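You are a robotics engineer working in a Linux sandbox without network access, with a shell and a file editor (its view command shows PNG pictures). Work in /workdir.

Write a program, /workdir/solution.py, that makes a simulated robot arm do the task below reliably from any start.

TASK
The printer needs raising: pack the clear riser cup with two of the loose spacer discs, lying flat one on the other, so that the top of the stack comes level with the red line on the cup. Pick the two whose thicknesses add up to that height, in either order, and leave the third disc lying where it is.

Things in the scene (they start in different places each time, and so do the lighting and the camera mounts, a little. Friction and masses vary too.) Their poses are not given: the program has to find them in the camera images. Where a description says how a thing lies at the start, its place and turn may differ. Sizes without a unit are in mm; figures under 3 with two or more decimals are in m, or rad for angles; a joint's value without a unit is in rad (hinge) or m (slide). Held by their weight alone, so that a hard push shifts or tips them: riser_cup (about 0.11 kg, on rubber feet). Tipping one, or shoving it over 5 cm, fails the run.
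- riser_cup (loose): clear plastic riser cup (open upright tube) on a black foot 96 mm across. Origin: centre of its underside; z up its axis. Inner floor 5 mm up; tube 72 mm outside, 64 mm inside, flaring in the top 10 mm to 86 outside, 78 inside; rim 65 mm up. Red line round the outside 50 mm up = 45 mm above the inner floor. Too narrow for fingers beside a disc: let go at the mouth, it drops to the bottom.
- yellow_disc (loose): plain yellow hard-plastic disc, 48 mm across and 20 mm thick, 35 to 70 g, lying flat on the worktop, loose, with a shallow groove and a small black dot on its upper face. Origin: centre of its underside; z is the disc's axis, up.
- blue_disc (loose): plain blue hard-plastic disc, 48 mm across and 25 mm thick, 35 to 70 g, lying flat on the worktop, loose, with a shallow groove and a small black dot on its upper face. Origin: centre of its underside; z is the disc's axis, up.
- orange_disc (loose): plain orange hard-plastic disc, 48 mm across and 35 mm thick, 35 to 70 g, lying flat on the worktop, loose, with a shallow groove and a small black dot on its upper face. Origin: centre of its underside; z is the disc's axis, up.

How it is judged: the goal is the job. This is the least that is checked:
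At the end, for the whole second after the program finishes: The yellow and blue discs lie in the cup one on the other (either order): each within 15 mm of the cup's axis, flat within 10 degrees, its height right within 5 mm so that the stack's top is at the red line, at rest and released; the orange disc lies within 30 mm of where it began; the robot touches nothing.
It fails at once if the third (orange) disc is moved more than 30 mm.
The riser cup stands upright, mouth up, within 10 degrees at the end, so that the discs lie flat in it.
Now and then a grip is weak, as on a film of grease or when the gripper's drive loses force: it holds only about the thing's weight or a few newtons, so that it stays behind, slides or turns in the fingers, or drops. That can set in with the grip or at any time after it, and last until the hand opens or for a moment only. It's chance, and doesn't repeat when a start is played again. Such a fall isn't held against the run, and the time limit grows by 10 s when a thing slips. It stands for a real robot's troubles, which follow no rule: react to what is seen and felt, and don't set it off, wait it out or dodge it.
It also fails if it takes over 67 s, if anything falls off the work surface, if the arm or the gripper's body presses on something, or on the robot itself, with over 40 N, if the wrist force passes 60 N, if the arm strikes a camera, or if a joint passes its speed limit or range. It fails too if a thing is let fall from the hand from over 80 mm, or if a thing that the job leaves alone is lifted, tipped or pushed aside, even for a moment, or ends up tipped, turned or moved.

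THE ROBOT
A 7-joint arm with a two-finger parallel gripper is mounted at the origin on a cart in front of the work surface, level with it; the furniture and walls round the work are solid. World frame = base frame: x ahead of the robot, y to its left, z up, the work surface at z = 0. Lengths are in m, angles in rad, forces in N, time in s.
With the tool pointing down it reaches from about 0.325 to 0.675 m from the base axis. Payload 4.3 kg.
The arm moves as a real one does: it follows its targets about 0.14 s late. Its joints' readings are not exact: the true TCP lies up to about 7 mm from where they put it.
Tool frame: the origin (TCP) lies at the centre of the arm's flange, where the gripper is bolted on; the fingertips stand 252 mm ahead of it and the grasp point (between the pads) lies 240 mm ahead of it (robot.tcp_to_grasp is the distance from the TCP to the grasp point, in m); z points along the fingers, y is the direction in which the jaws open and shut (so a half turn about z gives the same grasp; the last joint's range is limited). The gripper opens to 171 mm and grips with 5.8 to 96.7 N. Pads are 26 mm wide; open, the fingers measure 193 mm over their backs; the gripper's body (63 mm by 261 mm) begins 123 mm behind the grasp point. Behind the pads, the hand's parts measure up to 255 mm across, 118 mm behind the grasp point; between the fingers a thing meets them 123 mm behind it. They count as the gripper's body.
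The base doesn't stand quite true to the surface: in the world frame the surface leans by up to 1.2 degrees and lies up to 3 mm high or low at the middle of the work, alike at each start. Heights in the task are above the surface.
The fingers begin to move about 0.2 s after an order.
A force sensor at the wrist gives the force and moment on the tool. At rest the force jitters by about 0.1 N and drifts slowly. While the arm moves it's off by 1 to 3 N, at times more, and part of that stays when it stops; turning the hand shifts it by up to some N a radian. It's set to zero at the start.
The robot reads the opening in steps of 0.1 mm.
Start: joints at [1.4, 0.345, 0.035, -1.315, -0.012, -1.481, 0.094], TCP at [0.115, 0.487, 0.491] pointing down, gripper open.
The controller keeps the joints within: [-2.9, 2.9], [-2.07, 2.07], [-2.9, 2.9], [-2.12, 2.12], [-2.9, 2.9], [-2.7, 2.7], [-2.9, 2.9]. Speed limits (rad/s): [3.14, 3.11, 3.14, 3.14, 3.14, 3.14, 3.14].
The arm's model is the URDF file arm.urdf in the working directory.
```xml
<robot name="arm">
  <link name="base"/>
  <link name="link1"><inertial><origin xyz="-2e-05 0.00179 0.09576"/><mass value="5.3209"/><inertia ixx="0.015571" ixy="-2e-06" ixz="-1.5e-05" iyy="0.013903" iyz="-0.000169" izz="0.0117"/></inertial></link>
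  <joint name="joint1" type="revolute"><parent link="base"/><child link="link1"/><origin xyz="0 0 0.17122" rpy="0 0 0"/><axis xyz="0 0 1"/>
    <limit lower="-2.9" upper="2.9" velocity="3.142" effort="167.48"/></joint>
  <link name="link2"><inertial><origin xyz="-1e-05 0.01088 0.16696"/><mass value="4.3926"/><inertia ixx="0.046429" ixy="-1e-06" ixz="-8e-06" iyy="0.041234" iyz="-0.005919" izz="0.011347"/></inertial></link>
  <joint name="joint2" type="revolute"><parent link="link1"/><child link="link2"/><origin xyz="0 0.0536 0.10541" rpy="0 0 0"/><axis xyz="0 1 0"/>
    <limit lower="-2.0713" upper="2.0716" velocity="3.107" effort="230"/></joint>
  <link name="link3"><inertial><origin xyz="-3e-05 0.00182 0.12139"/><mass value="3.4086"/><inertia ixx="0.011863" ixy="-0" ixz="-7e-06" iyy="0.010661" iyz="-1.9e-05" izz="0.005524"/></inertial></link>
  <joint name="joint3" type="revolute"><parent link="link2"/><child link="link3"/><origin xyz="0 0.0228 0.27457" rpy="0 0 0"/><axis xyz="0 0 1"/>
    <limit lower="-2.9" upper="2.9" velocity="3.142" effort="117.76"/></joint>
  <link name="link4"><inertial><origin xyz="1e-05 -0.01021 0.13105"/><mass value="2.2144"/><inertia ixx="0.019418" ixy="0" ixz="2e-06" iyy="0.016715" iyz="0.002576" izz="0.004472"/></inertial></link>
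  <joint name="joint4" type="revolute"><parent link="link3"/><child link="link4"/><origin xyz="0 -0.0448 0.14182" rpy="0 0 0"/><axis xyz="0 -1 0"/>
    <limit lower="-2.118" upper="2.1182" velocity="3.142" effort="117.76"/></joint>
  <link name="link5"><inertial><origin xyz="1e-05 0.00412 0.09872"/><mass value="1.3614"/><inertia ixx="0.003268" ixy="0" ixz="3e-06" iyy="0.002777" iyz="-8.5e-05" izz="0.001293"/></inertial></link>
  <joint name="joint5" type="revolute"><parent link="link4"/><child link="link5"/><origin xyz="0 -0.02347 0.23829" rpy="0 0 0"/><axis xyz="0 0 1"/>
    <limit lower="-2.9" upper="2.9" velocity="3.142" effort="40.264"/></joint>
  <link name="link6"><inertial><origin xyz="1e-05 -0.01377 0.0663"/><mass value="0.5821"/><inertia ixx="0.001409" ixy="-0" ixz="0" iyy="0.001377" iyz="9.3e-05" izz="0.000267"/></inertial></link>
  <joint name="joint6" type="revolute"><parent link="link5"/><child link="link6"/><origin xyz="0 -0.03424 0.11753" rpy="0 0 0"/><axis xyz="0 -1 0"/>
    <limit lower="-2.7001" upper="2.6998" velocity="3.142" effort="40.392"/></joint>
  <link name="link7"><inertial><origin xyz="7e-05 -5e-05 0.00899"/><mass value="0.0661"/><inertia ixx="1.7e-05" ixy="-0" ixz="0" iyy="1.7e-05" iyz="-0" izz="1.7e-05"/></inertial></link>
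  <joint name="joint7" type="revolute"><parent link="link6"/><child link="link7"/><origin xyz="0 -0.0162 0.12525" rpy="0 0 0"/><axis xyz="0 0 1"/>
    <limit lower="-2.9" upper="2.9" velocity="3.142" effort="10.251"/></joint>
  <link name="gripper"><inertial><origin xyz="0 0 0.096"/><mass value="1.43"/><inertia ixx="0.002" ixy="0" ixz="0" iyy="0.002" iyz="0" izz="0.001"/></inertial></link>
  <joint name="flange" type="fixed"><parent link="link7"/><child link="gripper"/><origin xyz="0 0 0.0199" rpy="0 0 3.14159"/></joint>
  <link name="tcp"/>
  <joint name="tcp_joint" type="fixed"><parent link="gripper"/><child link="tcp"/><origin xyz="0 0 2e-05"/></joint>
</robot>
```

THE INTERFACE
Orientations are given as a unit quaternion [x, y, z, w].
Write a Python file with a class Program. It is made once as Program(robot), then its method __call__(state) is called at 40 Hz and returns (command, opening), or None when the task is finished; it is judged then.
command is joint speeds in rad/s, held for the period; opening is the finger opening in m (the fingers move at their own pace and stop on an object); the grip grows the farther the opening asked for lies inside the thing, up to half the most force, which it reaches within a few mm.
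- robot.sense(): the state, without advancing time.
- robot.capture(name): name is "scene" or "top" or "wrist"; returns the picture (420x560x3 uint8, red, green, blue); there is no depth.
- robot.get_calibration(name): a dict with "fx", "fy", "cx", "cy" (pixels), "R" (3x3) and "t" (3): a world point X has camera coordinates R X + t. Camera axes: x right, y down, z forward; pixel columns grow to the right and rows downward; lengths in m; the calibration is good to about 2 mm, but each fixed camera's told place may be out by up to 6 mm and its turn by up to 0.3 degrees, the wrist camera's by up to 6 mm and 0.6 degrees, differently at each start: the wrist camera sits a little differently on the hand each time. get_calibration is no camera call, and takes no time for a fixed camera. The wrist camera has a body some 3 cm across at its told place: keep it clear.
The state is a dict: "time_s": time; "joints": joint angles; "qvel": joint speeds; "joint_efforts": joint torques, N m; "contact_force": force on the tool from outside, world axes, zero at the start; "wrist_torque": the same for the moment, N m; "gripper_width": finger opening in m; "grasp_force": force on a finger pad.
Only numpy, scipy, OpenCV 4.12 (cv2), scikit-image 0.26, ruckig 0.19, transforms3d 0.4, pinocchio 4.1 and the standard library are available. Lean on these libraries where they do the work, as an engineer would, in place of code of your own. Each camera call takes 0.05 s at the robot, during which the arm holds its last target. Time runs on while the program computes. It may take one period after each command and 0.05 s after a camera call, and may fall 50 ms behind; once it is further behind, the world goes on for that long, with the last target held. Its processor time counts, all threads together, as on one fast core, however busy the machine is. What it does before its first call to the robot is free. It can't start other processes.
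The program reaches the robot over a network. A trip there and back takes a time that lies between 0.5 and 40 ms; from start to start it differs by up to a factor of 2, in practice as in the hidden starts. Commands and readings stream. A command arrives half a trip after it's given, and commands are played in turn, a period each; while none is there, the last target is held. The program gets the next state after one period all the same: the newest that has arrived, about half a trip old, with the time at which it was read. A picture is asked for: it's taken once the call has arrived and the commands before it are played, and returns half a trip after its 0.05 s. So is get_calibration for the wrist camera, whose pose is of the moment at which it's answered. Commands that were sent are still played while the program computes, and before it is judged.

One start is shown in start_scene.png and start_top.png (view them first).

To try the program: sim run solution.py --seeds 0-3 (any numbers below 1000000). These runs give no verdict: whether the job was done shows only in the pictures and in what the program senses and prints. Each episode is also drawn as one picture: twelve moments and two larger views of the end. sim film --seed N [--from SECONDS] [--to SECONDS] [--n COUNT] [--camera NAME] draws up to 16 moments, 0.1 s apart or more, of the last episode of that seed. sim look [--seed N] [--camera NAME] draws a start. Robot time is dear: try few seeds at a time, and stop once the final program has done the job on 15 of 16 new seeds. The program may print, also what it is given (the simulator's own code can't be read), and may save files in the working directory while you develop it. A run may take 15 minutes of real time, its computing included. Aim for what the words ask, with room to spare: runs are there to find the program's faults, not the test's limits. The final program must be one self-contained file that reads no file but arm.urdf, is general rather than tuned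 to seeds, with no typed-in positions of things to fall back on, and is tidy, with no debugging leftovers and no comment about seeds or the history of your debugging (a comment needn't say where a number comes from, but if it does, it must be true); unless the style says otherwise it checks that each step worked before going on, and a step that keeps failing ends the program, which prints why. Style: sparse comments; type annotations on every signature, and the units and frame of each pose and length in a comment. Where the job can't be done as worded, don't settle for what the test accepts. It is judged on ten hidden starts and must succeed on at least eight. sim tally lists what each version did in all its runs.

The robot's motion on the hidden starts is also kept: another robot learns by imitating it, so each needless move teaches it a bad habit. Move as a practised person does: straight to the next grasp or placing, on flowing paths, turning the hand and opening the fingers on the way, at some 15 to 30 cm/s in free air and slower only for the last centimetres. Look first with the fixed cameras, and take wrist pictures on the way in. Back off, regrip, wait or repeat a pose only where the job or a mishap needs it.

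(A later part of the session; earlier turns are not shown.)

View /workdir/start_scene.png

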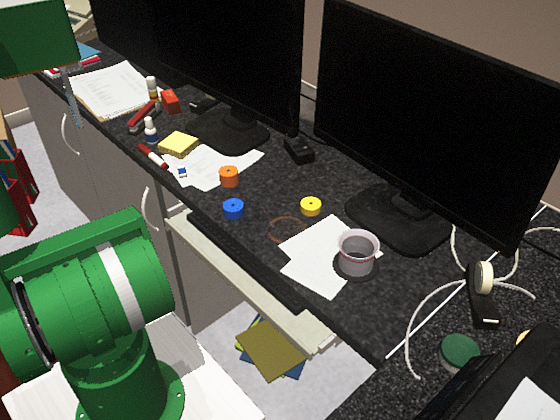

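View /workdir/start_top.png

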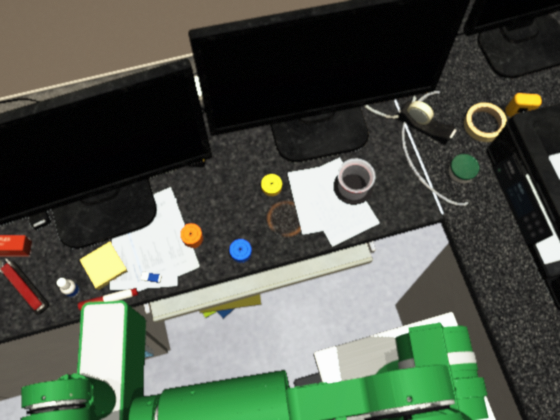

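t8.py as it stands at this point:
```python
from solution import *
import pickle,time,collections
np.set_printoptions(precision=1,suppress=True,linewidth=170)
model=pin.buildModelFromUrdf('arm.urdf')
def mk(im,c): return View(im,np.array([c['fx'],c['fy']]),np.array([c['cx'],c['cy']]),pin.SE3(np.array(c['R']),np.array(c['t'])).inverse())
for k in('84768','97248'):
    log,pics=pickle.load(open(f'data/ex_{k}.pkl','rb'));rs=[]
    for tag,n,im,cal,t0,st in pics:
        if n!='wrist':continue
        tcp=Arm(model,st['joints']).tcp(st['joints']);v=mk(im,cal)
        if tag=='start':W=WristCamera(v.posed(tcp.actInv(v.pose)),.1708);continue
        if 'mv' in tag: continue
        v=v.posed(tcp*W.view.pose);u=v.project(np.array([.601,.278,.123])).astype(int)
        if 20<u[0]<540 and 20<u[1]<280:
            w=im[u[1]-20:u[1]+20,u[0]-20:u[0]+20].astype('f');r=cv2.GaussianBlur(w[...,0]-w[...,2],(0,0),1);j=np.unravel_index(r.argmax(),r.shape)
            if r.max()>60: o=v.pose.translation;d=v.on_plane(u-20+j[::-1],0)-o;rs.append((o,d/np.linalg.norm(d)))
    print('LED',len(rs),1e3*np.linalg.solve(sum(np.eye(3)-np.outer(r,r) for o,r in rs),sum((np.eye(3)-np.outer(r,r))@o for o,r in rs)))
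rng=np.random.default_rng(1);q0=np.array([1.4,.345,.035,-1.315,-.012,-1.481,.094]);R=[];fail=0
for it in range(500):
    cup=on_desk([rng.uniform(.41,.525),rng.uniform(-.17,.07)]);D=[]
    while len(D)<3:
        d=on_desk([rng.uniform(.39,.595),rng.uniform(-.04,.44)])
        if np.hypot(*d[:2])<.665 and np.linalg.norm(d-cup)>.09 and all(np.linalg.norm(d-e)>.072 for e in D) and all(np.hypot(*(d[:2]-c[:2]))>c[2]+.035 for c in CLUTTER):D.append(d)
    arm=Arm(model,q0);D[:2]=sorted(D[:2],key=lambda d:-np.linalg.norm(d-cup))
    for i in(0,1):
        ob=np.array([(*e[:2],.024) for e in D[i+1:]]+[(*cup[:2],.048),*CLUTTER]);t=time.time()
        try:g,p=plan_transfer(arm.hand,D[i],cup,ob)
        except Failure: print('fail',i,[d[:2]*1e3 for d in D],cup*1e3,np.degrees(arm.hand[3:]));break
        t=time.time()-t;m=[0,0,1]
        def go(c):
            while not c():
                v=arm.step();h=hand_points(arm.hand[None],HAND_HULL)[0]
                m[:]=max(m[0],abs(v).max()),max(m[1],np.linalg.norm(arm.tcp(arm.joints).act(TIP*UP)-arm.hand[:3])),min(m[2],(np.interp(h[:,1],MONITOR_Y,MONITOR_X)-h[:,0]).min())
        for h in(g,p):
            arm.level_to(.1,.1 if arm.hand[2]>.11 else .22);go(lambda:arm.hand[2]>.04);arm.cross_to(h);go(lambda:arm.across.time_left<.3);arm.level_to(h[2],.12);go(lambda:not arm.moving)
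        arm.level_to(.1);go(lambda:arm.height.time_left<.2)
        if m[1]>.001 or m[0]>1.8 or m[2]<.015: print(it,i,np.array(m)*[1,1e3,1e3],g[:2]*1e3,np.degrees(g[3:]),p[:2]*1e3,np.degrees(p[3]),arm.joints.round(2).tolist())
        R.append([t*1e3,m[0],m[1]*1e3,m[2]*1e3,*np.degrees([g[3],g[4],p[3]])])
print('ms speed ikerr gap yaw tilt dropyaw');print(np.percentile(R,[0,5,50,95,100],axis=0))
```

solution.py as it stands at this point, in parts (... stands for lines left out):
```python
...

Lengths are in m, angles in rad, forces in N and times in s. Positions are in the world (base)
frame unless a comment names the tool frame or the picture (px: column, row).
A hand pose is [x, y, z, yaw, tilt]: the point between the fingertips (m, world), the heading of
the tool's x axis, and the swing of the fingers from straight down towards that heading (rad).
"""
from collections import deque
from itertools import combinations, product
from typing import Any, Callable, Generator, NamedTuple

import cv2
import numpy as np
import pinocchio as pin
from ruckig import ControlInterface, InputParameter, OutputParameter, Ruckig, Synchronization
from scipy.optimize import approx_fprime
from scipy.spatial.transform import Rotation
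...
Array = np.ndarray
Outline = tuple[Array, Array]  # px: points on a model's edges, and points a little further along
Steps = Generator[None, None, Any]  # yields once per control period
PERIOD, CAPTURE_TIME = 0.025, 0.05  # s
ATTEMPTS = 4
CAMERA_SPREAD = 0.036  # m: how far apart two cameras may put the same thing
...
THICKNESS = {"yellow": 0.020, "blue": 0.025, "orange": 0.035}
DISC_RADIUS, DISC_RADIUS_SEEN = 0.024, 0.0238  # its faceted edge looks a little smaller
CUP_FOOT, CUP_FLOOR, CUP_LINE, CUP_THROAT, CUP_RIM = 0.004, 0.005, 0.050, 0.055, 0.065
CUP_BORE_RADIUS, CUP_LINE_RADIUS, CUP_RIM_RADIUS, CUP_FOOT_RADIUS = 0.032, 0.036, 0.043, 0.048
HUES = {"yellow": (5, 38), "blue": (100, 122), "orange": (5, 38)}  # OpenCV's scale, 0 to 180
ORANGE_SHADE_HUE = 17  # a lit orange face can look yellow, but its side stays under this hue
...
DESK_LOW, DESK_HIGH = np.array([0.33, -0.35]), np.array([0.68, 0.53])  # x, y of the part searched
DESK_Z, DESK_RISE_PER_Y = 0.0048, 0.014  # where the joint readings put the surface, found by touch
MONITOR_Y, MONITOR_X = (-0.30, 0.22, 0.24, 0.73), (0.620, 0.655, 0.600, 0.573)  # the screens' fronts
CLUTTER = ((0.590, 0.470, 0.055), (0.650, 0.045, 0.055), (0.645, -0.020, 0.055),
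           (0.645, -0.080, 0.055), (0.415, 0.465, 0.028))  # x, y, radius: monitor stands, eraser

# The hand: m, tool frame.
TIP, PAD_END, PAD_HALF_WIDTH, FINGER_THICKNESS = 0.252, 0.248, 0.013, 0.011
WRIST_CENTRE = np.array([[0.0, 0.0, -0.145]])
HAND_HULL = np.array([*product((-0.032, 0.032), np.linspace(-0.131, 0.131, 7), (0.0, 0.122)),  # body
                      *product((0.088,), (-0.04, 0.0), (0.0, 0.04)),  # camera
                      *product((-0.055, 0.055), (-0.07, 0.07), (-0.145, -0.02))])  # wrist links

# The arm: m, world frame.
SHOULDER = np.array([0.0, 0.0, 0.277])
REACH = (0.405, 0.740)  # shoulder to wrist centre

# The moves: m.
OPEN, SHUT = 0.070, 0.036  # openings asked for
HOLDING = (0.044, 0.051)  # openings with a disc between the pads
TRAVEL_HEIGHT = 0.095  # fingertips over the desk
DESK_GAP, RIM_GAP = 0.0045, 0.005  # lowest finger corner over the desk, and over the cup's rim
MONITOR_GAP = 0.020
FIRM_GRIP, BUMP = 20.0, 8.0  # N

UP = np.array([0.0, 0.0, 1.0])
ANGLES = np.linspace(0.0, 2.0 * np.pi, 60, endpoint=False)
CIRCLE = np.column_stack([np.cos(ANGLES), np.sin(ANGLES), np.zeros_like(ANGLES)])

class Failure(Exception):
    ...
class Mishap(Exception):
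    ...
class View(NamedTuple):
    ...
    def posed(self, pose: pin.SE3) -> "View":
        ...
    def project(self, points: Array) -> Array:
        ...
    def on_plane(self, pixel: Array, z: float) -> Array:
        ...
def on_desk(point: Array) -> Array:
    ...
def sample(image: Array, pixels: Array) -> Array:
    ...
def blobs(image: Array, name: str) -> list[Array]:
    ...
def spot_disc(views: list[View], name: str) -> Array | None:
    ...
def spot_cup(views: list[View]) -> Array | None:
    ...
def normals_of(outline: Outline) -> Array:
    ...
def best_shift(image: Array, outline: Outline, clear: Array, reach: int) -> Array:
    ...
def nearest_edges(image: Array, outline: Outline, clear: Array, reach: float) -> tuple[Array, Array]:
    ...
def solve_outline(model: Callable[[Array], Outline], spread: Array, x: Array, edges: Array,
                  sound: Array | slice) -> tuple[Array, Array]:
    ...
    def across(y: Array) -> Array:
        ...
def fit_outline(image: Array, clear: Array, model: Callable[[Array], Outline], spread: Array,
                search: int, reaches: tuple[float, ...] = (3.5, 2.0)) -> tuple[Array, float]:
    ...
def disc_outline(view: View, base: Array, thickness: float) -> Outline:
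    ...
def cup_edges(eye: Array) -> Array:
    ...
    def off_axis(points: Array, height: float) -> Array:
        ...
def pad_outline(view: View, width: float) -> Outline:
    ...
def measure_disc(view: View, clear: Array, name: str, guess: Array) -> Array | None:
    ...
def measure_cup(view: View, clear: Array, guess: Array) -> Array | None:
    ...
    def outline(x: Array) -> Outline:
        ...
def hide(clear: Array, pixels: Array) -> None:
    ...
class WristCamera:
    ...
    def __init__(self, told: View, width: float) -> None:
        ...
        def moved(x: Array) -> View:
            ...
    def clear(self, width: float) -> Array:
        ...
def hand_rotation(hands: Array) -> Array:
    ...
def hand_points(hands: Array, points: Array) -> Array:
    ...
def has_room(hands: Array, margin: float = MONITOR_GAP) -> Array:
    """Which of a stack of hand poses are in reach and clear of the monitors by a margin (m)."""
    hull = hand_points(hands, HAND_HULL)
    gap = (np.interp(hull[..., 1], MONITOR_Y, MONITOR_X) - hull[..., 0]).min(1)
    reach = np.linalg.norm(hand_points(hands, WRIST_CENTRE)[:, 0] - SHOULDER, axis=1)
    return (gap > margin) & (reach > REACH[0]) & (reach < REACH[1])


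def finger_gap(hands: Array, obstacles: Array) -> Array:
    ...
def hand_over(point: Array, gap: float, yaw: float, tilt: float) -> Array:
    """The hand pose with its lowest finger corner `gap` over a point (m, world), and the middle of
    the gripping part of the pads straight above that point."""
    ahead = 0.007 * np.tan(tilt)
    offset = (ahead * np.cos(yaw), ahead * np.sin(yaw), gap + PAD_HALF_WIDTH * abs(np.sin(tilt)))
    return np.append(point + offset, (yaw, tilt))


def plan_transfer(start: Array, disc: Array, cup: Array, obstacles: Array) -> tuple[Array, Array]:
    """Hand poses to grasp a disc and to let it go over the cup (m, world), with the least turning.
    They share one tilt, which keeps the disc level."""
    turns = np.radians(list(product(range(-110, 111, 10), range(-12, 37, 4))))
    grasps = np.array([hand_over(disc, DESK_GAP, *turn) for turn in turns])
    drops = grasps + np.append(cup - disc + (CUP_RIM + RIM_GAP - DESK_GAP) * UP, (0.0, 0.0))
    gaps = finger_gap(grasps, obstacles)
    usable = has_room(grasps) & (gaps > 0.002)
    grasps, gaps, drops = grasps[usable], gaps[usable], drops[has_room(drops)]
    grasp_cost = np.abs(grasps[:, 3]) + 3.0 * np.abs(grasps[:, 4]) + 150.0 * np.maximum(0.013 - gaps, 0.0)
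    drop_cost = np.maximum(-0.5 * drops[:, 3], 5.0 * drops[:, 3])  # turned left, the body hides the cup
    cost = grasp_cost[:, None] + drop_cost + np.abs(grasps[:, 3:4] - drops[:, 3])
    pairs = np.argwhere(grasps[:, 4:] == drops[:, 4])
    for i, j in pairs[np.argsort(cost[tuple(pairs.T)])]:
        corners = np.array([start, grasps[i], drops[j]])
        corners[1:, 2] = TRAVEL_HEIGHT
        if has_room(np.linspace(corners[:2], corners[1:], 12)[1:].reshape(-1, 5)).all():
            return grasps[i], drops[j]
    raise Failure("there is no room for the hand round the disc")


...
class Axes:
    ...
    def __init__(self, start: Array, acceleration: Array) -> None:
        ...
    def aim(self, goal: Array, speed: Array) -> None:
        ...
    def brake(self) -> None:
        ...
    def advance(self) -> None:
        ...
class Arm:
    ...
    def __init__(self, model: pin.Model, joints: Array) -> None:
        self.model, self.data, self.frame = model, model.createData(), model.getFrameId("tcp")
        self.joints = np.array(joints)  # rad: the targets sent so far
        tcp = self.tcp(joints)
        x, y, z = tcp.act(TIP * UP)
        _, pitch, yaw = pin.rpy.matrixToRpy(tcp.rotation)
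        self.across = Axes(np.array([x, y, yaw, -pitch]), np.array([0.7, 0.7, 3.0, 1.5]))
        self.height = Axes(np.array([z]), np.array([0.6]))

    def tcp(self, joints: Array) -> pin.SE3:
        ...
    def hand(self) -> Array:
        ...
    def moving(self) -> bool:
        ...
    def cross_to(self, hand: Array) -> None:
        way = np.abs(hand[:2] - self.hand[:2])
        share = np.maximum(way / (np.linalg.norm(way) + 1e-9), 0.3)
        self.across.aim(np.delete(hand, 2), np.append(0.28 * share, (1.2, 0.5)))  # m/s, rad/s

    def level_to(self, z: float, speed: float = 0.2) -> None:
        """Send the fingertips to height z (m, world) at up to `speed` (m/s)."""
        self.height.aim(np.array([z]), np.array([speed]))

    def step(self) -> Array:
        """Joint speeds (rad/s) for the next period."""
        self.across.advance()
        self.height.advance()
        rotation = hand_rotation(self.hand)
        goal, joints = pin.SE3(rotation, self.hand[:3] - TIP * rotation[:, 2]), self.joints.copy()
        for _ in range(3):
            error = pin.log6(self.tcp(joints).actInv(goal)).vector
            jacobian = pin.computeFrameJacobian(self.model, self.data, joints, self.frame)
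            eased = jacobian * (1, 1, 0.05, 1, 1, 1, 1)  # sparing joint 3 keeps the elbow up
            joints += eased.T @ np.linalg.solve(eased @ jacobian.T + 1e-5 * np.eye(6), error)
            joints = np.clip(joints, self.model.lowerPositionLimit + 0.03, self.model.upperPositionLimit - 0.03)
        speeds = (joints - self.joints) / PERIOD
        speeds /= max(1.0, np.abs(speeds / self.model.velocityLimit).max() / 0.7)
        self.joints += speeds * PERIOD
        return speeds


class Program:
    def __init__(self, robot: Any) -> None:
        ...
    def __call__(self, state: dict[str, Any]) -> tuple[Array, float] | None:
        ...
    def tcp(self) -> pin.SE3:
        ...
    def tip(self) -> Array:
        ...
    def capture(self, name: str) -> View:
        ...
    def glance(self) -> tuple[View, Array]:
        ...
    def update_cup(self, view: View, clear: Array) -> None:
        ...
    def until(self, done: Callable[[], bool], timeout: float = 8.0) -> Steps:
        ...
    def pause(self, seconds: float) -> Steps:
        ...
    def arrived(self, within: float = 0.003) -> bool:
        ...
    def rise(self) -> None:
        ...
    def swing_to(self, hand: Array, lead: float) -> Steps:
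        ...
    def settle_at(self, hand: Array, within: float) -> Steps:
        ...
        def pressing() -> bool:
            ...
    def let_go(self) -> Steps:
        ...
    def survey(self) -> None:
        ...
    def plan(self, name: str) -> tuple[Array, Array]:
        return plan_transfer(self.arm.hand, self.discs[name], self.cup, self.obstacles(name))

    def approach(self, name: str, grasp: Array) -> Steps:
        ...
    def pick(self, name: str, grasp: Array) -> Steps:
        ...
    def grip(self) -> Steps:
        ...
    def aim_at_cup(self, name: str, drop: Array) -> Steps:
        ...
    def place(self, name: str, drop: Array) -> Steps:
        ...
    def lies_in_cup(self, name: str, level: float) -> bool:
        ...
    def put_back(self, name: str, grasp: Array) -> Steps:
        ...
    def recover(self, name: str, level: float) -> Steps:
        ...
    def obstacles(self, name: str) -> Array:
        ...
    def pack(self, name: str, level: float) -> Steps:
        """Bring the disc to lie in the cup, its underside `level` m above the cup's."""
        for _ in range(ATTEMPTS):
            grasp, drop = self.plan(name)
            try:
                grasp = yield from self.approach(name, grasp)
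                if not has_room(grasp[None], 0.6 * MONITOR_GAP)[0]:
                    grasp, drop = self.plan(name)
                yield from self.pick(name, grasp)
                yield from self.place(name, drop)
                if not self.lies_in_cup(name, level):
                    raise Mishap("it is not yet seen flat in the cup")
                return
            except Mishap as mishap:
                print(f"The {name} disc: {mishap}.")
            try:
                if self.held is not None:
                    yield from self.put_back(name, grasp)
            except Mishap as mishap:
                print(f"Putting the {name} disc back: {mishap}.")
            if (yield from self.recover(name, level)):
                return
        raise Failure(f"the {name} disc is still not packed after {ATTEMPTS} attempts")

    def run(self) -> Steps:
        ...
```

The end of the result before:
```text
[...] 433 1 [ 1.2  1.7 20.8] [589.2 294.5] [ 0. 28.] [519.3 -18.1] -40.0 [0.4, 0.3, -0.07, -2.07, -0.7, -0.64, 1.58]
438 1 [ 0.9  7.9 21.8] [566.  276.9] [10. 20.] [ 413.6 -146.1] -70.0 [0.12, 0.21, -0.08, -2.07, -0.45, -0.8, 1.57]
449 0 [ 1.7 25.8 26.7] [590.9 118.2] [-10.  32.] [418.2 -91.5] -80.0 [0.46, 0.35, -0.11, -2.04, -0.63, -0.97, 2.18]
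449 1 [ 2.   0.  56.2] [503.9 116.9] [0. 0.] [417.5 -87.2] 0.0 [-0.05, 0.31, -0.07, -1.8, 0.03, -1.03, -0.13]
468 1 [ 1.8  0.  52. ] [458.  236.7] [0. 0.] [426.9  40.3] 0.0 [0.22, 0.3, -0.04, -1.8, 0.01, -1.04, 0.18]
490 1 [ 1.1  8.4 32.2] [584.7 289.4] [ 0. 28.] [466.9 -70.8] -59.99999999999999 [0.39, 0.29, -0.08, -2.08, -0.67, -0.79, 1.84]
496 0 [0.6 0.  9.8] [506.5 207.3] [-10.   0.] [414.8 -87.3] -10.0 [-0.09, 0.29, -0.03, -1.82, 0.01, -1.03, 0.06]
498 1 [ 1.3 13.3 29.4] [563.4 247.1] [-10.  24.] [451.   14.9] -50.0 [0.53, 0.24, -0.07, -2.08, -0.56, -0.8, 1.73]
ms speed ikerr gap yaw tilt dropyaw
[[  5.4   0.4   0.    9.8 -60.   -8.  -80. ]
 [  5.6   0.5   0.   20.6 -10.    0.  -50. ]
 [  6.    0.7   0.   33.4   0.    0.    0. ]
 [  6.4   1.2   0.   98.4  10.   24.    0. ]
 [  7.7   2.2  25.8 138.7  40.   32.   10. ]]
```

```bash
cd /workdir; python - <<'E'
s=open('solution.py').read()
def rep(a,b):
    global s
    assert s.count(a)==1,a
    s=s.replace(a,b)
rep("def plan_transfer(start: Array,",'def plan_transfer(arm: "Arm",')
a=s.index('    for i, j in pairs[');b=s.index('    raise Failure("there is no room')
s=s[:a]+'''    reachable = cache(lambda j: arm.can_follow(np.linspace(arm.hand, drops[j], 8)))
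    for i, j in pairs[np.argsort(cost[tuple(pairs.T)])]:
        if reachable(j):
            corners = np.array([arm.hand, grasps[i], drops[j]])
            corners[1:, 2] = TRAVEL_HEIGHT
            way_in, way_over = np.linspace(corners[:2], corners[1:], 12, axis=1)[:, 1:]
            path = np.vstack([way_in, grasps[i], way_over])
            if has_room(path, LEAST_MONITOR_GAP).all() and arm.can_follow(path):
                return grasps[i], drops[j]
'''+s[b:]
rep("from itertools","from functools import cache\nfrom itertools")
rep("MONITOR_GAP = 0.020","MONITOR_GAP, LEAST_MONITOR_GAP = 0.020, 0.014")
rep("0.6 * MONITOR_GAP","LEAST_MONITOR_GAP")
rep("are in reach and clear of the monitors by","are roughly in reach and clear of the monitors by")
a=s.index('    def step(self)');b=s.index('        speeds /= max')
s=s[:a]+'''    def solve(self, hand: Array, joints: Array) -> Array:
        """Joint angles (rad) for a hand pose, from nearby ones."""
        rotation = hand_rotation(hand)
        goal = pin.SE3(rotation, hand[:3] - TIP * rotation[:, 2])
        for _ in range(2):
            error = pin.log6(self.tcp(joints).actInv(goal)).vector
            jacobian = pin.computeFrameJacobian(self.model, self.data, joints, self.frame)
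            eased = jacobian * (1, 1, 0.001, 1, 1, 1, 1)  # sparing joint 3 keeps the elbow up
            joints = joints + eased.T @ np.linalg.solve(eased @ jacobian.T + 1e-5 * np.eye(6), error)
        return joints

    def can_follow(self, hands: Array) -> bool:
        """Whether the joints stay well inside their ranges along a path of hand poses."""
        joints = self.joints
        for hand in hands:
            joints = self.solve(hand, joints)
            if np.any(np.abs(joints) > self.limits - 0.03):
                return False
        return True

    def step(self) -> Array:
        """Joint speeds (rad/s) for the next period."""
        self.across.advance()
        self.height.advance()
        joints = np.clip(self.solve(self.hand, self.joints), -self.limits, self.limits)
        speeds = (joints - self.joints) / PERIOD
'''+s[b:]
rep("        tcp = self.tcp(joints)\n        x, y","        self.limits = model.upperPositionLimit - 0.025  # rad, either way\n        tcp = self.tcp(joints)\n        x, y")
rep("plan_transfer(self.arm.hand,","plan_transfer(self.arm,")
rep("(1.2, 0.5)","(1.0, 0.5)")
open('solution.py','w').write(s)
E
sed -i 's/plan_transfer(arm.hand/plan_transfer(arm/; s/m\[0\]>1.8 or m\[2\]<.015/m[0]>2.1 or m[2]<.011 or t>.1/' t8.py; OMP_NUM_THREADS=1 python t8.py
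```

```text
LED 6 [603.4 280.6 124. ]
LED 2 [601.6 283.9 126.4]
46 1 [ 2.2  5.9 23.3] [533.7 218.5] [ 0. 12.] [493.9 -93.2] 0.0 [-0.15, 0.28, 0.03, -1.85, 0.02, -0.8, -0.13]
83 0 [ 2.2  8.4 19.2] [588.9 277.2] [30. 28.] [420.  -98.1] 110.0 [-0.47, 0.61, 0.04, -1.41, 0.32, -1.48, -2.44]
fail 0 [array([585.4, 288.5]), array([466.2, 166.9]), array([436.5, 249.7])] [ 496.3 -138.4    2.9] [76.8  0. ]
96 0 [ 2.2  0.6 30.5] [534.7 356.5] [ 0. 16.] [ 422. -129.] 100.0 [-0.44, 0.46, 0.03, -1.58, 0.23, -1.27, -2.24]
fail 1 [array([486.1, 436.9]), array([592.8, 120.1]), array([576.5, 256. ])] [510.7  45.5   5.4] [-0.  4.]
110 0 [ 2.2  1.5 22.2] [545.6 310.2] [ 0. 16.] [ 428.3 -143.6] 100.0 [-0.46, 0.48, 0.03, -1.54, 0.22, -1.28, -2.25]
114 1 [ 2.2  0.  52.5] [503.   49.1] [0. 0.] [ 485.6 -116.3] 0.0 [-0.17, 0.44, 0.03, -1.6, -0.02, -1.1, -0.14]
fail 0 [array([584.4, 200.2]), array([535.3,  58.1]), array([499.4, 374.9])] [ 521.6 -144.6    2.8] [76.8  0. ]
136 1 [ 2.2 12.4 59.6] [400.8 158. ] [0. 0.] [486.3  -6.5] 0.0 [0.05, 0.41, 0.03, -1.64, -0.02, -1.09, 0.09]
165 0 [ 2.2 20.1 34.5] [566.8 322. ] [10. 24.] [ 448.  -116.5] 90.0 [-0.51, 0.53, 0.03, -1.49, 0.36, -1.33, -2.17]
165 1 [ 2.2  2.6 29.9] [509.3 257.8] [0. 8.] [ 449.  -119.6] 0.0 [-0.22, 0.25, 0.03, -1.87, 0.02, -0.88, -0.2]
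184 0 [ 2.2  0.3 20.9] [580.4 316.7] [20. 24.] [459.5  -9.1] 70.0 [-0.32, 0.35, 0.03, -1.78, 0.48, -1.04, -1.76]
184 1 [ 2.1  0.  60.5] [413.2  86. ] [0. 0.] [458.4 -12. ] 0.0 [0.04, 0.35, 0.03, -1.73, -0.01, -1.06, 0.08]
187 1 [ 2.2 19.8 60.3] [413.9 293.3] [0. 0.] [469.2 -29.5] 0.0 [0.0, 0.38, 0.03, -1.69, -0.01, -1.07, 0.04]
188 0 [ 2.2 17.  26.4] [585.2 220.4] [10. 24.] [ 425.2 -160.6] 110.0 [-0.53, 0.63, 0.04, -1.34, 0.25, -1.49, -2.48]
195 1 [ 2.2  2.  29.6] [556.4 115.2] [0. 8.] [ 497.8 -138.6] 0.0 [-0.24, 0.37, 0.03, -1.71, 0.02, -0.93, -0.22]
201 0 [ 2.2  5.4 25.9] [588.2 314.3] [20. 28.] [508.  -42.9] 59.99999999999999 [-0.41, 0.42, 0.04, -1.7, 0.56, -1.02, -1.72]
201 1 [ 2.2  3.2 25.4] [527.1 116.1] [0. 0.] [506.2 -46.2] 0.0 [-0.03, 0.46, 0.03, -1.57, -0.02, -1.12, 0.01]
203 0 [0.9 0.  8.4] [573.6 181.9] [10. 12.] [ 489.8 -162.8] 20.0 [-0.37, 0.35, 0.03, -1.73, 0.15, -0.9, -0.77]
217 1 [ 2.2  6.9 25.1] [431.7  55.5] [0. 0.] [ 512.7 -127.4] 0.0 [-0.19, 0.5, 0.03, -1.5, -0.02, -1.14, -0.15]
221 1 [ 2.2  4.3 25. ] [534.3 106. ] [0. 0.] [497.6 -54.6] 0.0 [-0.05, 0.44, 0.03, -1.59, -0.02, -1.11, -0.01]
223 0 [ 2.2  6.1 19.3] [595.5 226.2] [20. 24.] [ 418.8 -105.9] 110.0 [-0.45, 0.56, 0.04, -1.46, 0.28, -1.42, -2.42]
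263 1 [ 2.2  0.6 38.4] [421.4 114.6] [0. 0.] [516.7  42.2] 0.0 [0.14, 0.48, 0.03, -1.53, -0.02, -1.13, 0.18]
276 1 [ 2.2 12.3 47.1] [399.1 156.4] [0. 0.] [503.5 -11.2] 0.0 [0.04, 0.45, 0.03, -1.58, -0.02, -1.11, 0.08]
fail 0 [array([592.2, 287.6]), array([448. ,  69.4]), array([537.4,  15.5])] [ 449.1 -149.     2.7] [76.8  0. ]
283 1 [ 2.2  2.4 37.2] [518.6 136.5] [0. 0.] [488.2 -73.5] 0.0 [-0.09, 0.43, 0.03, -1.62, -0.02, -1.1, -0.05]
303 0 [ 2.2  2.1 24.7] [561.2 312.4] [10. 20.] [451.7 -70.9] 80.0 [-0.39, 0.41, 0.03, -1.66, 0.36, -1.16, -1.91]
303 1 [ 2.2  0.3 54.7] [411.1 244.5] [0. 0.] [451.3 -73.4] 0.0 [-0.1, 0.35, 0.03, -1.73, -0.01, -1.06, -0.06]
305 0 [ 2.2 49.6 21.6] [598.6 229.9] [ 0. 28.] [498.3 -51.2] 59.99999999999999 [-0.43, 0.41, 0.04, -1.72, 0.56, -1.03, -1.75]
305 1 [ 2.1  0.  35.1] [412.2 -18.9] [0. 0.] [496.5 -54.4] 0.0 [-0.05, 0.44, 0.03, -1.6, -0.02, -1.11, -0.01]
311 0 [ 2.2 27.6 29.9] [573.1 251.5] [ 0. 24.] [489.6 -24.9] 50.0 [-0.31, 0.3, 0.03, -1.85, 0.49, -0.88, -1.44]
311 1 [ 2.2 22.8 56.9] [414.7 197. ] [0. 0.] [487.6 -27.3] 0.0 [0.01, 0.41, 0.03, -1.63, -0.02, -1.09, 0.04]
326 0 [1.6 0.  5. ] [571.2 171.5] [10.  8.] [ 421.3 -162.6] 100.0 [-0.41, 0.41, 0.03, -1.64, 0.11, -1.17, -2.17]
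334 0 [ 2.2  4.5 31.9] [550.7 330.3] [ 0. 20.] [ 446.3 -162. ] 90.0 [-0.54, 0.54, 0.03, -1.46, 0.3, -1.33, -2.18]
334 1 [ 2.1  0.  44.2] [409.2 314.4] [0. 0.] [ 446.3 -164.6] 0.0 [-0.29, 0.39, 0.03, -1.67, -0.01, -1.08, -0.25]
339 0 [ 1.3  0.  10.4] [572.6 285.4] [10. 24.] [452.   -5.9] -100.0 [0.36, 0.49, 0.03, -1.68, -0.39, -1.24, 2.32]
350 0 [ 2.2 39.  24.1] [594.5 253.5] [10. 28.] [ 478.9 -102.6] 80.0 [-0.52, 0.56, 0.04, -1.49, 0.46, -1.29, -2.06]
369 0 [ 2.2  7.1 22.5] [559.4 345.1] [ 0. 20.] [ 438. -109.] 90.0 [-0.46, 0.47, 0.03, -1.58, 0.32, -1.26, -2.12]
381 0 [ 2.2  3.3 24.6] [597.6 201.1] [20. 24.] [470.3 -54.7] 70.0 [-0.41, 0.4, 0.03, -1.7, 0.46, -1.1, -1.82]
381 1 [ 2.2  0.  28.9] [527.3 165.9] [0. 0.] [469.2 -57.6] 0.0 [-0.06, 0.38, 0.03, -1.69, -0.01, -1.08, -0.02]
397 0 [ 2.2  0.6 22.1] [581.9 199.7] [20. 20.] [ 424.1 -118.5] 100.0 [-0.46, 0.5, 0.03, -1.54, 0.28, -1.32, -2.27]
422 0 [ 2.2 30.6 31.9] [585.1 288.4] [ 0. 28.] [413.4 -67.1] 110.0 [-0.42, 0.57, 0.04, -1.48, 0.34, -1.44, -2.41]
422 1 [ 2.1  0.  42.4] [462.5 277.8] [0. 0.] [414.7 -70.6] 0.0 [-0.1, 0.27, 0.03, -1.85, -0.01, -1.03, -0.06]
429 0 [ 2.2  5.7 21. ] [589.2 205.5] [20. 24.] [ 422.2 -123. ] 110.0 [-0.47, 0.59, 0.04, -1.42, 0.27, -1.45, -2.44]
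fail 0 [array([586.6, 119. ]), array([503.9, 116.9]), array([515.6, 193.5])] [417.5 -87.2   3.6] [76.8  0. ]
496 0 [0.6 0.  9.8] [506.5 207.3] [-10.   0.] [414.8 -87.3] -10.0 [-0.14, 0.28, 0.03, -1.84, -0.01, -1.03, 0.08]
ms speed ikerr gap yaw tilt dropyaw
[[   6.5    0.4    0.     5.   -60.     0.  -110. ]
 [   6.9    0.5    0.    20.   -10.     0.   -60. ]
 [   7.4    0.6    0.    32.8    0.     0.     0. ]
 [  13.     2.     0.    95.5   20.    20.    20. ]
 [  31.1    2.2   49.6  135.9   40.    28.   110. ]]
```

```bash
cd /workdir; cat > t9.py <<'E'
from solution import *
np.set_printoptions(precision=2,suppress=True,linewidth=170)
model=pin.buildModelFromUrdf('arm.urdf');q0=np.array([1.4,.345,.035,-1.315,-.012,-1.481,.094])
J=[-.9,-.6,-.3,0,.3,.6,.9];print(J)
for x in(.42,.47):
  for tilt in(16,22,28):
    for yaw in(-60,-30,0,20,40):
        o=[]
        for j3 in J:
            arm=Arm(model,q0);q=q0.copy();h=np.array([x,-.05,.078,np.radians(yaw),np.radians(tilt)])
            for s in np.linspace(0,1,30): q[2]=j3*s;q=arm.solve(arm.hand*(1-s)+h*s,q)
            o.append(q[3])
        print(x,tilt,yaw,np.array(o))
E
python t9.py
```

```text
[-0.9, -0.6, -0.3, 0, 0.3, 0.6, 0.9]
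0.42 16 -60 [-1.87 -1.95 -2.02 -2.09 -2.15 -2.21 -2.26]
0.42 16 -30 [-1.98 -2.06 -2.13 -2.19 -2.25 -2.31 -2.35]
0.42 16 0 [-1.98 -2.04 -2.11 -2.18 -2.24 -2.29 -2.33]
0.42 16 20 [-1.92 -1.98 -2.05 -2.11 -2.17 -2.23 -2.27]
0.42 16 40 [-1.83 -1.89 -1.95 -2.02 -2.09 -2.15 -2.2 ]
0.42 22 -60 [-1.95 -2.03 -2.1  -2.16 -2.23 -2.29 -2.33]
0.42 22 -30 [-2.11 -2.2  -2.27 -2.33 -2.39 -2.44 -2.48]
0.42 22 0 [-2.09 -2.16 -2.23 -2.29 -2.35 -2.4  -2.43]
0.42 22 20 [-2.01 -2.06 -2.13 -2.19 -2.25 -2.3  -2.34]
0.42 22 40 [-1.89 -1.94 -2.   -2.07 -2.13 -2.19 -2.24]
0.42 28 -60 [-2.02 -2.1  -2.17 -2.23 -2.29 -2.35 -2.4 ]
0.42 28 -30 [-2.27 -2.35 -2.41 -2.47 -2.52 -2.57 -2.62]
0.42 28 0 [-2.2  -2.28 -2.35 -2.41 -2.46 -2.49 -2.51]
0.42 28 20 [-2.08 -2.13 -2.19 -2.25 -2.31 -2.36 -2.4 ]
0.42 28 40 [-1.94 -1.98 -2.04 -2.1  -2.17 -2.22 -2.27]
0.47 16 -60 [-1.72 -1.79 -1.87 -1.94 -2.01 -2.08 -2.13]
0.47 16 -30 [-1.83 -1.9  -1.98 -2.05 -2.12 -2.18 -2.24]
0.47 16 0 [-1.83 -1.9  -1.97 -2.05 -2.11 -2.18 -2.23]
0.47 16 20 [-1.78 -1.84 -1.91 -1.98 -2.05 -2.11 -2.17]
0.47 16 40 [-1.7  -1.75 -1.82 -1.89 -1.96 -2.03 -2.08]
0.47 22 -60 [-1.79 -1.88 -1.95 -2.02 -2.09 -2.15 -2.21]
0.47 22 -30 [-1.95 -2.04 -2.12 -2.19 -2.26 -2.32 -2.37]
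0.47 22 0 [-1.94 -2.02 -2.09 -2.17 -2.24 -2.3  -2.34]
0.47 22 20 [-1.87 -1.93 -2.   -2.07 -2.13 -2.2  -2.25]
0.47 22 40 [-1.76 -1.81 -1.87 -1.94 -2.01 -2.08 -2.13]
0.47 28 -60 [-1.86 -1.95 -2.03 -2.1  -2.16 -2.22 -2.27]
0.47 28 -30 [-2.08 -2.2  -2.27 -2.34 -2.4  -2.45 -2.5 ]
0.47 28 0 [-2.05 -2.12 -2.21 -2.29 -2.35 -2.41 -2.45]
0.47 28 20 [-1.96 -2.01 -2.07 -2.14 -2.2  -2.26 -2.31]
0.47 28 40 [-1.81 -1.86 -1.92 -1.99 -2.05 -2.12 -2.17]
```

```bash
cd /workdir; python - <<'E'
s=open('solution.py').read()
def rep(a,b):
    global s
    assert s.count(a)==1,a
    s=s.replace(a,b)
rep('''        for _ in range(2):
            error = pin''','''        joints = joints.copy()
        joints[2] = self.swivel - 1.6 * hand[4]  # swung out, the elbow folds less as the hand leans back
        for _ in range(2):
            error = pin''')
rep('''            eased = jacobian * (1, 1, 0.001, 1, 1, 1, 1)  # sparing joint 3 keeps the elbow up
            joints = joints + eased.T @ np.linalg.solve(eased @ jacobian.T + 1e-5 * np.eye(6), error)''','''            jacobian[:, 2] = 0.0
            joints += jacobian.T @ np.linalg.solve(jacobian @ jacobian.T + 1e-5 * np.eye(6), error)''')
rep("        self.limits =","        self.swivel = joints[2]  # rad: joint 3 with the hand upright\n        self.limits =")
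rep("5.0 * drops[:, 3]","2.0 * drops[:, 3]")
rep("WRIST_CENTRE = np.array([[0.0, 0.0, -0.145]])\n","")
a=s.index('# The arm: m');b=s.index('# The moves');s=s[:a]+s[b:]
rep('''    reach = np.linalg.norm(hand_points(hands, WRIST_CENTRE)[:, 0] - SHOULDER, axis=1)
    return (gap > margin) & (reach > REACH[0]) & (reach < REACH[1])''','''    return gap > margin''')
rep("are roughly in reach and clear of","are clear of")
rep('''            if np.any(np.abs(joints) > self.limits - 0.03):''','''            miss = np.linalg.norm(self.tcp(joints).act(TIP * UP) - hand[:3])
            if miss > 0.005 or np.any(np.abs(joints) > self.limits - 0.03):''')
rep("Whether the joints stay well inside their ranges along a path of hand poses.","Whether a path of hand poses is in reach, with the joints well inside their ranges.")
rep("(1.0, 0.5)","(0.9, 0.4)")
rep("range(-110, 111, 10)","range(-110, 111, 5)")
open('solution.py','w').write(s)
E
OMP_NUM_THREADS=1 python t8.py
```

```text
LED 6 [603.4 280.6 124. ]
LED 2 [601.6 283.9 126.4]
83 1 [ 2.2  6.4 46.7] [464.8 208.1] [0. 0.] [ 421.3 -101.6] 0.0 [-0.17, 0.3, 0.04, -1.81, -0.01, -1.04, -0.13]
95 1 [ 2.2 11.2 46.6] [466.2 166.9] [0. 0.] [ 496.3 -138.4] 0.0 [-0.21, 0.47, 0.03, -1.54, -0.02, -1.12, -0.18]
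fail 1 [array([486.1, 436.9]), array([592.8, 120.1]), array([576.5, 256. ])] [510.7  45.5   5.4] [0. 4.]
165 1 [ 2.2  6.9 29.9] [509.3 257.8] [0. 8.] [ 449.  -119.6] 0.0 [-0.04, 0.31, -0.19, -1.82, 0.11, -0.89, -0.28]
184 1 [ 2.2  0.3 92.9] [413.2  86. ] [0. 0.] [458.4 -12. ] 0.0 [0.04, 0.35, 0.04, -1.73, -0.01, -1.06, 0.08]
187 1 [ 2.2 11.  81. ] [413.9 293.3] [0. 0.] [469.2 -29.5] 0.0 [0.0, 0.37, 0.04, -1.69, -0.01, -1.07, 0.04]
188 1 [ 2.2 10.9 78.1] [400.6 180.1] [0. 0.] [ 426.3 -163.5] 0.0 [-0.3, 0.35, 0.04, -1.74, -0.01, -1.06, -0.26]
203 0 [0.6 0.  8.5] [573.7 181.8] [ 5. 12.] [ 489.8 -163.3] 0.0 [-0.06, 0.4, -0.3, -1.71, 0.24, -0.86, -0.47]
276 1 [ 2.2  0.3 48. ] [399.1 156.4] [0. 0.] [503.5 -11.2] 0.0 [0.04, 0.45, 0.04, -1.58, -0.02, -1.11, 0.08]
279 1 [ 2.1  0.  27.6] [513.4 223.6] [0. 8.] [421.4  14.9] 0.0 [0.32, 0.21, -0.19, -1.96, 0.03, -0.84, 0.12]
282 1 [ 2.2  5.9 69.1] [448.   69.4] [0. 0.] [ 449.1 -149. ] 0.0 [-0.26, 0.38, 0.04, -1.69, -0.01, -1.07, -0.22]
303 1 [ 2.2  5.2 95.5] [411.1 244.5] [0. 0.] [451.3 -73.4] 0.0 [-0.1, 0.35, 0.03, -1.73, -0.01, -1.06, -0.06]
311 1 [ 2.2  0.  62.7] [414.7 197. ] [0. 0.] [487.6 -27.3] 0.0 [0.01, 0.41, 0.04, -1.63, -0.02, -1.09, 0.04]
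326 0 [1.4 0.  5. ] [571.2 171.5] [10.  8.] [ 421.8 -162.6] 70.0 [-0.26, 0.4, -0.19, -1.67, 0.24, -1.1, -1.76]
333 1 [ 2.2  2.7 65.9] [490.8  89. ] [0. 0.] [ 476.3 -120.8] 0.0 [-0.19, 0.42, 0.03, -1.63, -0.02, -1.1, -0.15]
350 1 [ 2.2  8.8 30.5] [542.8  91.7] [0. 4.] [ 478.7 -106.3] 0.0 [-0.08, 0.39, -0.08, -1.69, 0.05, -1.0, -0.18]
381 1 [ 2.2  3.2 28.9] [527.3 165.9] [0. 0.] [469.2 -57.6] 0.0 [-0.06, 0.38, 0.04, -1.69, -0.01, -1.08, -0.02]
422 1 [ 2.2 14.  45.2] [462.5 277.8] [0. 0.] [414.7 -70.6] 0.0 [-0.1, 0.27, 0.04, -1.85, -0.01, -1.03, -0.06]
429 1 [ 2.2  9.6 46.9] [463.6 227.2] [0. 0.] [ 423.3 -125.9] 0.0 [-0.22, 0.32, 0.03, -1.78, -0.01, -1.04, -0.18]
459 0 [0.6 0.  8.1] [536.2 189.5] [-5.  4.] [ 491.7 -143.7] -5.0 [-0.15, 0.43, -0.08, -1.62, 0.05, -1.02, -0.16]
496 0 [0.6 0.  9.8] [506.5 207.3] [-10.   0.] [414.8 -87.3] -10.0 [-0.14, 0.28, 0.04, -1.84, -0.01, -1.03, 0.08]
ms speed ikerr gap yaw tilt dropyaw
[[   9.9    0.4    0.     5.   -60.     0.  -110. ]
 [  11.     0.5    0.    20.2  -10.     0.   -10.5]
 [  12.3    0.7    0.    32.2    0.     0.     0. ]
 [  20.3    1.6    0.    97.5   20.    20.    10.5]
 [  74.4    2.2   14.   138.7   40.    28.    80. ]]
```

```bash
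cd /workdir; python - <<'E'
s=open('solution.py').read()
def rep(a,b):
    global s
    assert s.count(a)==1,a
    s=s.replace(a,b)
rep("(0.9, 0.4)","(0.85, 0.3)")
rep('''12, axis=1)[:, 1:]
            path = np.vstack([way_in, grasps[i], way_over])
            if has_room(path, LEAST_MONITOR_GAP).all() and arm.can_follow(path):''','''34, axis=1)[:, 3:]
            if (has_room(np.vstack([way_in, way_over]), LEAST_MONITOR_GAP).all()
                    and arm.can_follow(np.vstack([way_in[::3], grasps[i], way_over[::3]]))):''')
open('solution.py','w').write(s)
E
OMP_NUM_THREADS=1 python t8.py | tail -22; cat solution.py devtail.py > dev.py; for s in 103 16 33 40 45; do sim run dev.py --seeds $s; done
```

```text
LED 6 [603.4 280.6 124. ]
LED 2 [601.6 283.9 126.4]
83 1 [ 2.2  2.1 46.7] [464.8 208.1] [0. 0.] [ 421.3 -101.6] 0.0 [-0.17, 0.3, 0.03, -1.81, -0.01, -1.04, -0.13]
fail 1 [array([486.1, 436.9]), array([592.8, 120.1]), array([576.5, 256. ])] [510.7  45.5   5.4] [0. 4.]
165 1 [ 2.2  6.9 29.9] [509.3 257.8] [0. 8.] [ 449.  -119.6] 0.0 [-0.04, 0.31, -0.19, -1.82, 0.11, -0.89, -0.28]
187 1 [ 2.2  1.7 81. ] [413.9 293.3] [0. 0.] [469.2 -29.5] 0.0 [0.0, 0.37, 0.03, -1.69, -0.01, -1.07, 0.04]
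188 1 [ 2.2  4.6 78.1] [400.6 180.1] [0. 0.] [ 426.3 -163.5] 0.0 [-0.3, 0.35, 0.03, -1.74, -0.01, -1.06, -0.26]
303 1 [ 2.2  0.  91.8] [411.1 244.5] [0. 0.] [451.3 -73.4] 0.0 [-0.1, 0.35, 0.03, -1.73, -0.01, -1.06, -0.06]
422 1 [ 2.2  7.3 45.2] [462.5 277.8] [0. 0.] [414.7 -70.6] 0.0 [-0.1, 0.27, 0.04, -1.85, -0.01, -1.03, -0.06]
429 1 [ 2.2  3.4 46.9] [463.6 227.2] [0. 0.] [ 423.3 -125.9] 0.0 [-0.22, 0.32, 0.04, -1.78, -0.01, -1.04, -0.18]
459 0 [0.6 0.  8.1] [536.2 189.5] [-5.  4.] [ 491.7 -143.7] -5.0 [-0.15, 0.43, -0.08, -1.62, 0.05, -1.02, -0.16]
ms speed ikerr gap yaw tilt dropyaw
[[  10.6    0.4    0.     8.1  -60.     0.  -110. ]
 [  11.3    0.5    0.    20.3   -5.5    0.   -10.5]
 [  12.6    0.6    0.    32.2    0.     0.     0. ]
 [  20.9    1.5    0.    97.9   20.    20.    10.5]
 [  82.6    2.2    7.3  138.7   40.    28.    80. ]]
seed 103: ran (14.64 s)
  peaks (forces smoothed over 0.04 s; joint_speed as a share of its limit): {'wrist_N': 2.32, 'joint_speed': 0.58}
  printed:
    Done: the yellow and blue discs lie flat in the cup, up to the red line.
    key 40128 0.0 pad [ 2.   0.2 -2.2] 0.93 | 
    plan [562.8 311.7] [25. 20.] -> [ 436.1 -131.7] 65
     | 2.3 disc [-2.1  1.8  7.8] 1.00 | 5.8 disc [-0.6 -1.4  0.4] 0.95 | 5.8 cup [-4.6 16.  -0. ] 0.03 | 6.6 disc [-0.2  0.3  3. ] 1.00 | 6.6 cup [ 1.9 -6.6 -0.5] 0.37 | 7.3 cup [ 2.9 -4.4 -0.5] 0.77 | 7.3 disc [0.4 7.8 5.2] 1.00 | 
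    plan [426.4   7.2] [0. 0.] -> [ 442.3 -141.7] 0
     | 9.1 disc [  0.6   0.3 -11.1] 1.00 | 11.5 disc [-1.3 -0.6 -1.5] 0.89 | 11.5 cup [-0.9  4.4 -1.4] 0.84 | 12.3 disc [-1.2 -0.3 -4.5] 0.97 | 12.3 cup [-0.2 -0.5 -0.8] 0.67 | 13.1 cup [ 0.   0.1 -0.6] 0.73 | 13.1 disc [-1.5 -0.2 -1.3] 0.98
seed 103 drawn, picture: /workdir/pics/film_72_103.png
1 run
seed 16: ran (15.27 s)
  peaks (forces smoothed over 0.04 s; joint_speed as a share of its limit): {'wrist_N': 2.24, 'joint_speed': 0.31}
  printed:
    Done: the yellow and blue discs lie flat in the cup, up to the red line.
    key 81632 0.0 pad [2.7 3.2 1.3] 0.92 | 
    plan [492.7 332.5] [0. 4.] -> [ 480.5 -137. ] 0
     | 2.1 disc [2.3 1.6 2.3] 0.97 | 5.6 disc [-0.8 -0.8 -2.9] 0.95 | 5.6 cup [ 5.6 -1.9 -1.4] 0.83 | 6.5 disc [-0.3  0.6 -1.9] 0.93 | 6.5 cup [-0.3 -0.4 -0.9] 0.76 | 7.2 cup [-0.4  1.8 -0.4] 0.77 | 7.2 disc [-1.   5.9  2.3] 0.88 | 
    plan [586.4 232.1] [ 5. 24.] -> [ 488.  -135.9] 0
     | 9.1 disc [ 1.3 -0.3  8.2] 0.87 | 12.2 disc [-0.6 -0.9 -0.7] 0.98 | 12.2 cup [-0.5 -1.4 -0.3] 0.73 | 13.0 disc [0.  0.6 1.3] 0.97 | 13.0 cup [-0.5 -0.8 -0.3] 0.64 | 13.7 cup [0.2 0.4 0. ] 0.70 | 13.7 disc [ 2.1 -8.   3.5] 1.00
seed 16 drawn, picture: /workdir/pics/film_73_16.png
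1 run
seed 33: ran (14.85 s)
  peaks (forces smoothed over 0.04 s; joint_speed as a share of its limit): {'wrist_N': 2.19, 'joint_speed': 0.42}
  printed:
    Done: the yellow and blue discs lie flat in the cup, up to the red line.
    key 30688 0.0 pad [-4.9  2.6 -2.5] 0.94 | 
    plan [548.3 291. ] [ 0. 16.] -> [451.8 -51.2] 25
     | 2.3 disc [-0.7  1.7 12. ] 1.00 | 5.4 disc [-0.8 -1.1 -2.3] 1.00 | 5.4 cup [15.8 -4.8  0. ] 0.15 | 6.2 disc [0.3 0.6 2.6] 1.04 | 6.2 cup [ 4.1 -3.5 -0.2] 0.68 | 6.6 disc [-0.2  0.5  4. ] 1.00 | 6.6 cup [ 0.6 -0.2 -0.2] 0.75 | 7.3 cup [-2.   0.7 -0.1] 0.87 | 7.3 disc [-7.7  2.5  9.7] 1.00 | 
    plan [589.  226.1] [10. 24.] -> [456.3 -51.4] 5
     | 8.9 disc [ 0.7  0.1 11.8] 1.04 | 11.7 disc [-1.8 -1.1 -3.2] 1.04 | 11.7 cup [ 16.7 -17.5   0. ] 0.13 | 12.5 disc [ 0.2  0.2 -0.8] 1.00 | 12.5 cup [13.1 -3.   0. ] 0.22 | 13.2 cup [-0.1  0.7 -0.1] 0.73 | 13.2 disc [5.2 5.4 2.6] 0.98
seed 33 drawn, picture: /workdir/pics/film_74_33.png
1 run
seed 40: ran (13.55 s)
  peaks (forces smoothed over 0.04 s; joint_speed as a share of its limit): {'wrist_N': 2.33, 'joint_speed': 0.19}
  printed:
    Done: the yellow and blue discs lie flat in the cup, up to the red line.
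    key 94464 0.0 pad [ 0.7  5.6 -5.4] 0.92 | 
    plan [487.1 212.9] [0. 0.] -> [436. -49.] 0
     | 2.2 disc [2.7 1.8 6.5] 0.92 | 5.0 disc [-2.9 -0.5 -8.1] 0.94 | 5.0 cup [3.1 0.3 0.1] 0.61 | 5.9 disc [-0.2 -0.  -1.9] 1.03 | 5.9 cup [-0.3 -0.3 -0.4] 0.91 | 6.6 cup [-1.   4.1 -0.4] 0.85 | 6.6 disc [0.7 3.7 4.4] 0.90 | 
    plan [555.2 134.7] [0. 4.] -> [441.4 -48.1] 0
     | 7.9 disc [1.9 0.4 0.7] 0.95 | 10.4 disc [-2.5 -0.7 -6.7] 1.00 | 10.4 cup [-0.6 -0.4  0.3] 0.60 | 11.3 disc [-1.1  0.  -6.2] 0.89 | 11.3 cup [ 0.4  0.3 -0.3] 0.89 | 12.0 cup [ 0.3  0.1 -0.2] 0.78 | 12.0 disc [-0.8  3.  -1.7] 0.92
seed 40 drawn, picture: /workdir/pics/film_75_40.png
1 run
seed 45: ran (14.87 s)
  peaks (forces smoothed over 0.04 s; joint_speed as a share of its limit): {'wrist_N': 2.24, 'joint_speed': 0.35}
  printed:
    Done: the yellow and blue discs lie flat in the cup, up to the red line.
    key 87488 0.0 pad [ 2.2  2.2 -3.9] 0.98 | 
    plan [425.  268.4] [0. 0.] -> [ 479. -138.] 0
     | 2.1 disc [3.9 1.9 9.3] 1.00 | 5.4 disc [-0.7 -0.5 -0.9] 0.85 | 5.4 cup [ 1.8 -1.4 -1.2] 0.80 | 6.2 disc [0.6 0.9 0.2] 1.02 | 6.2 cup [-0.5 -0.2 -0.6] 0.69 | 7.0 cup [-0.6  2.7 -0.5] 0.75 | 7.0 disc [1.  5.5 3. ] 0.80 | 
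    plan [577.8 202.1] [ 0. 24.] -> [ 483.3 -138.4] 0
     | 8.8 disc [-2.1  0.7  7.9] 1.00 | 11.8 disc [-0.9 -0.7 -1.4] 0.93 | 11.8 cup [-0.1 -1.6 -0.2] 0.71 | 12.6 disc [ 0.2  0.6 -0.2] 0.97 | 12.6 cup [-0.9 -0.8 -0.2] 0.40 | 13.3 cup [-0.5 -0.8 -0.2] 0.82 | 13.3 disc [2.2 7.3 1.6] 0.98
seed 45 drawn, picture: /workdir/pics/film_76_45.png
1 run
```

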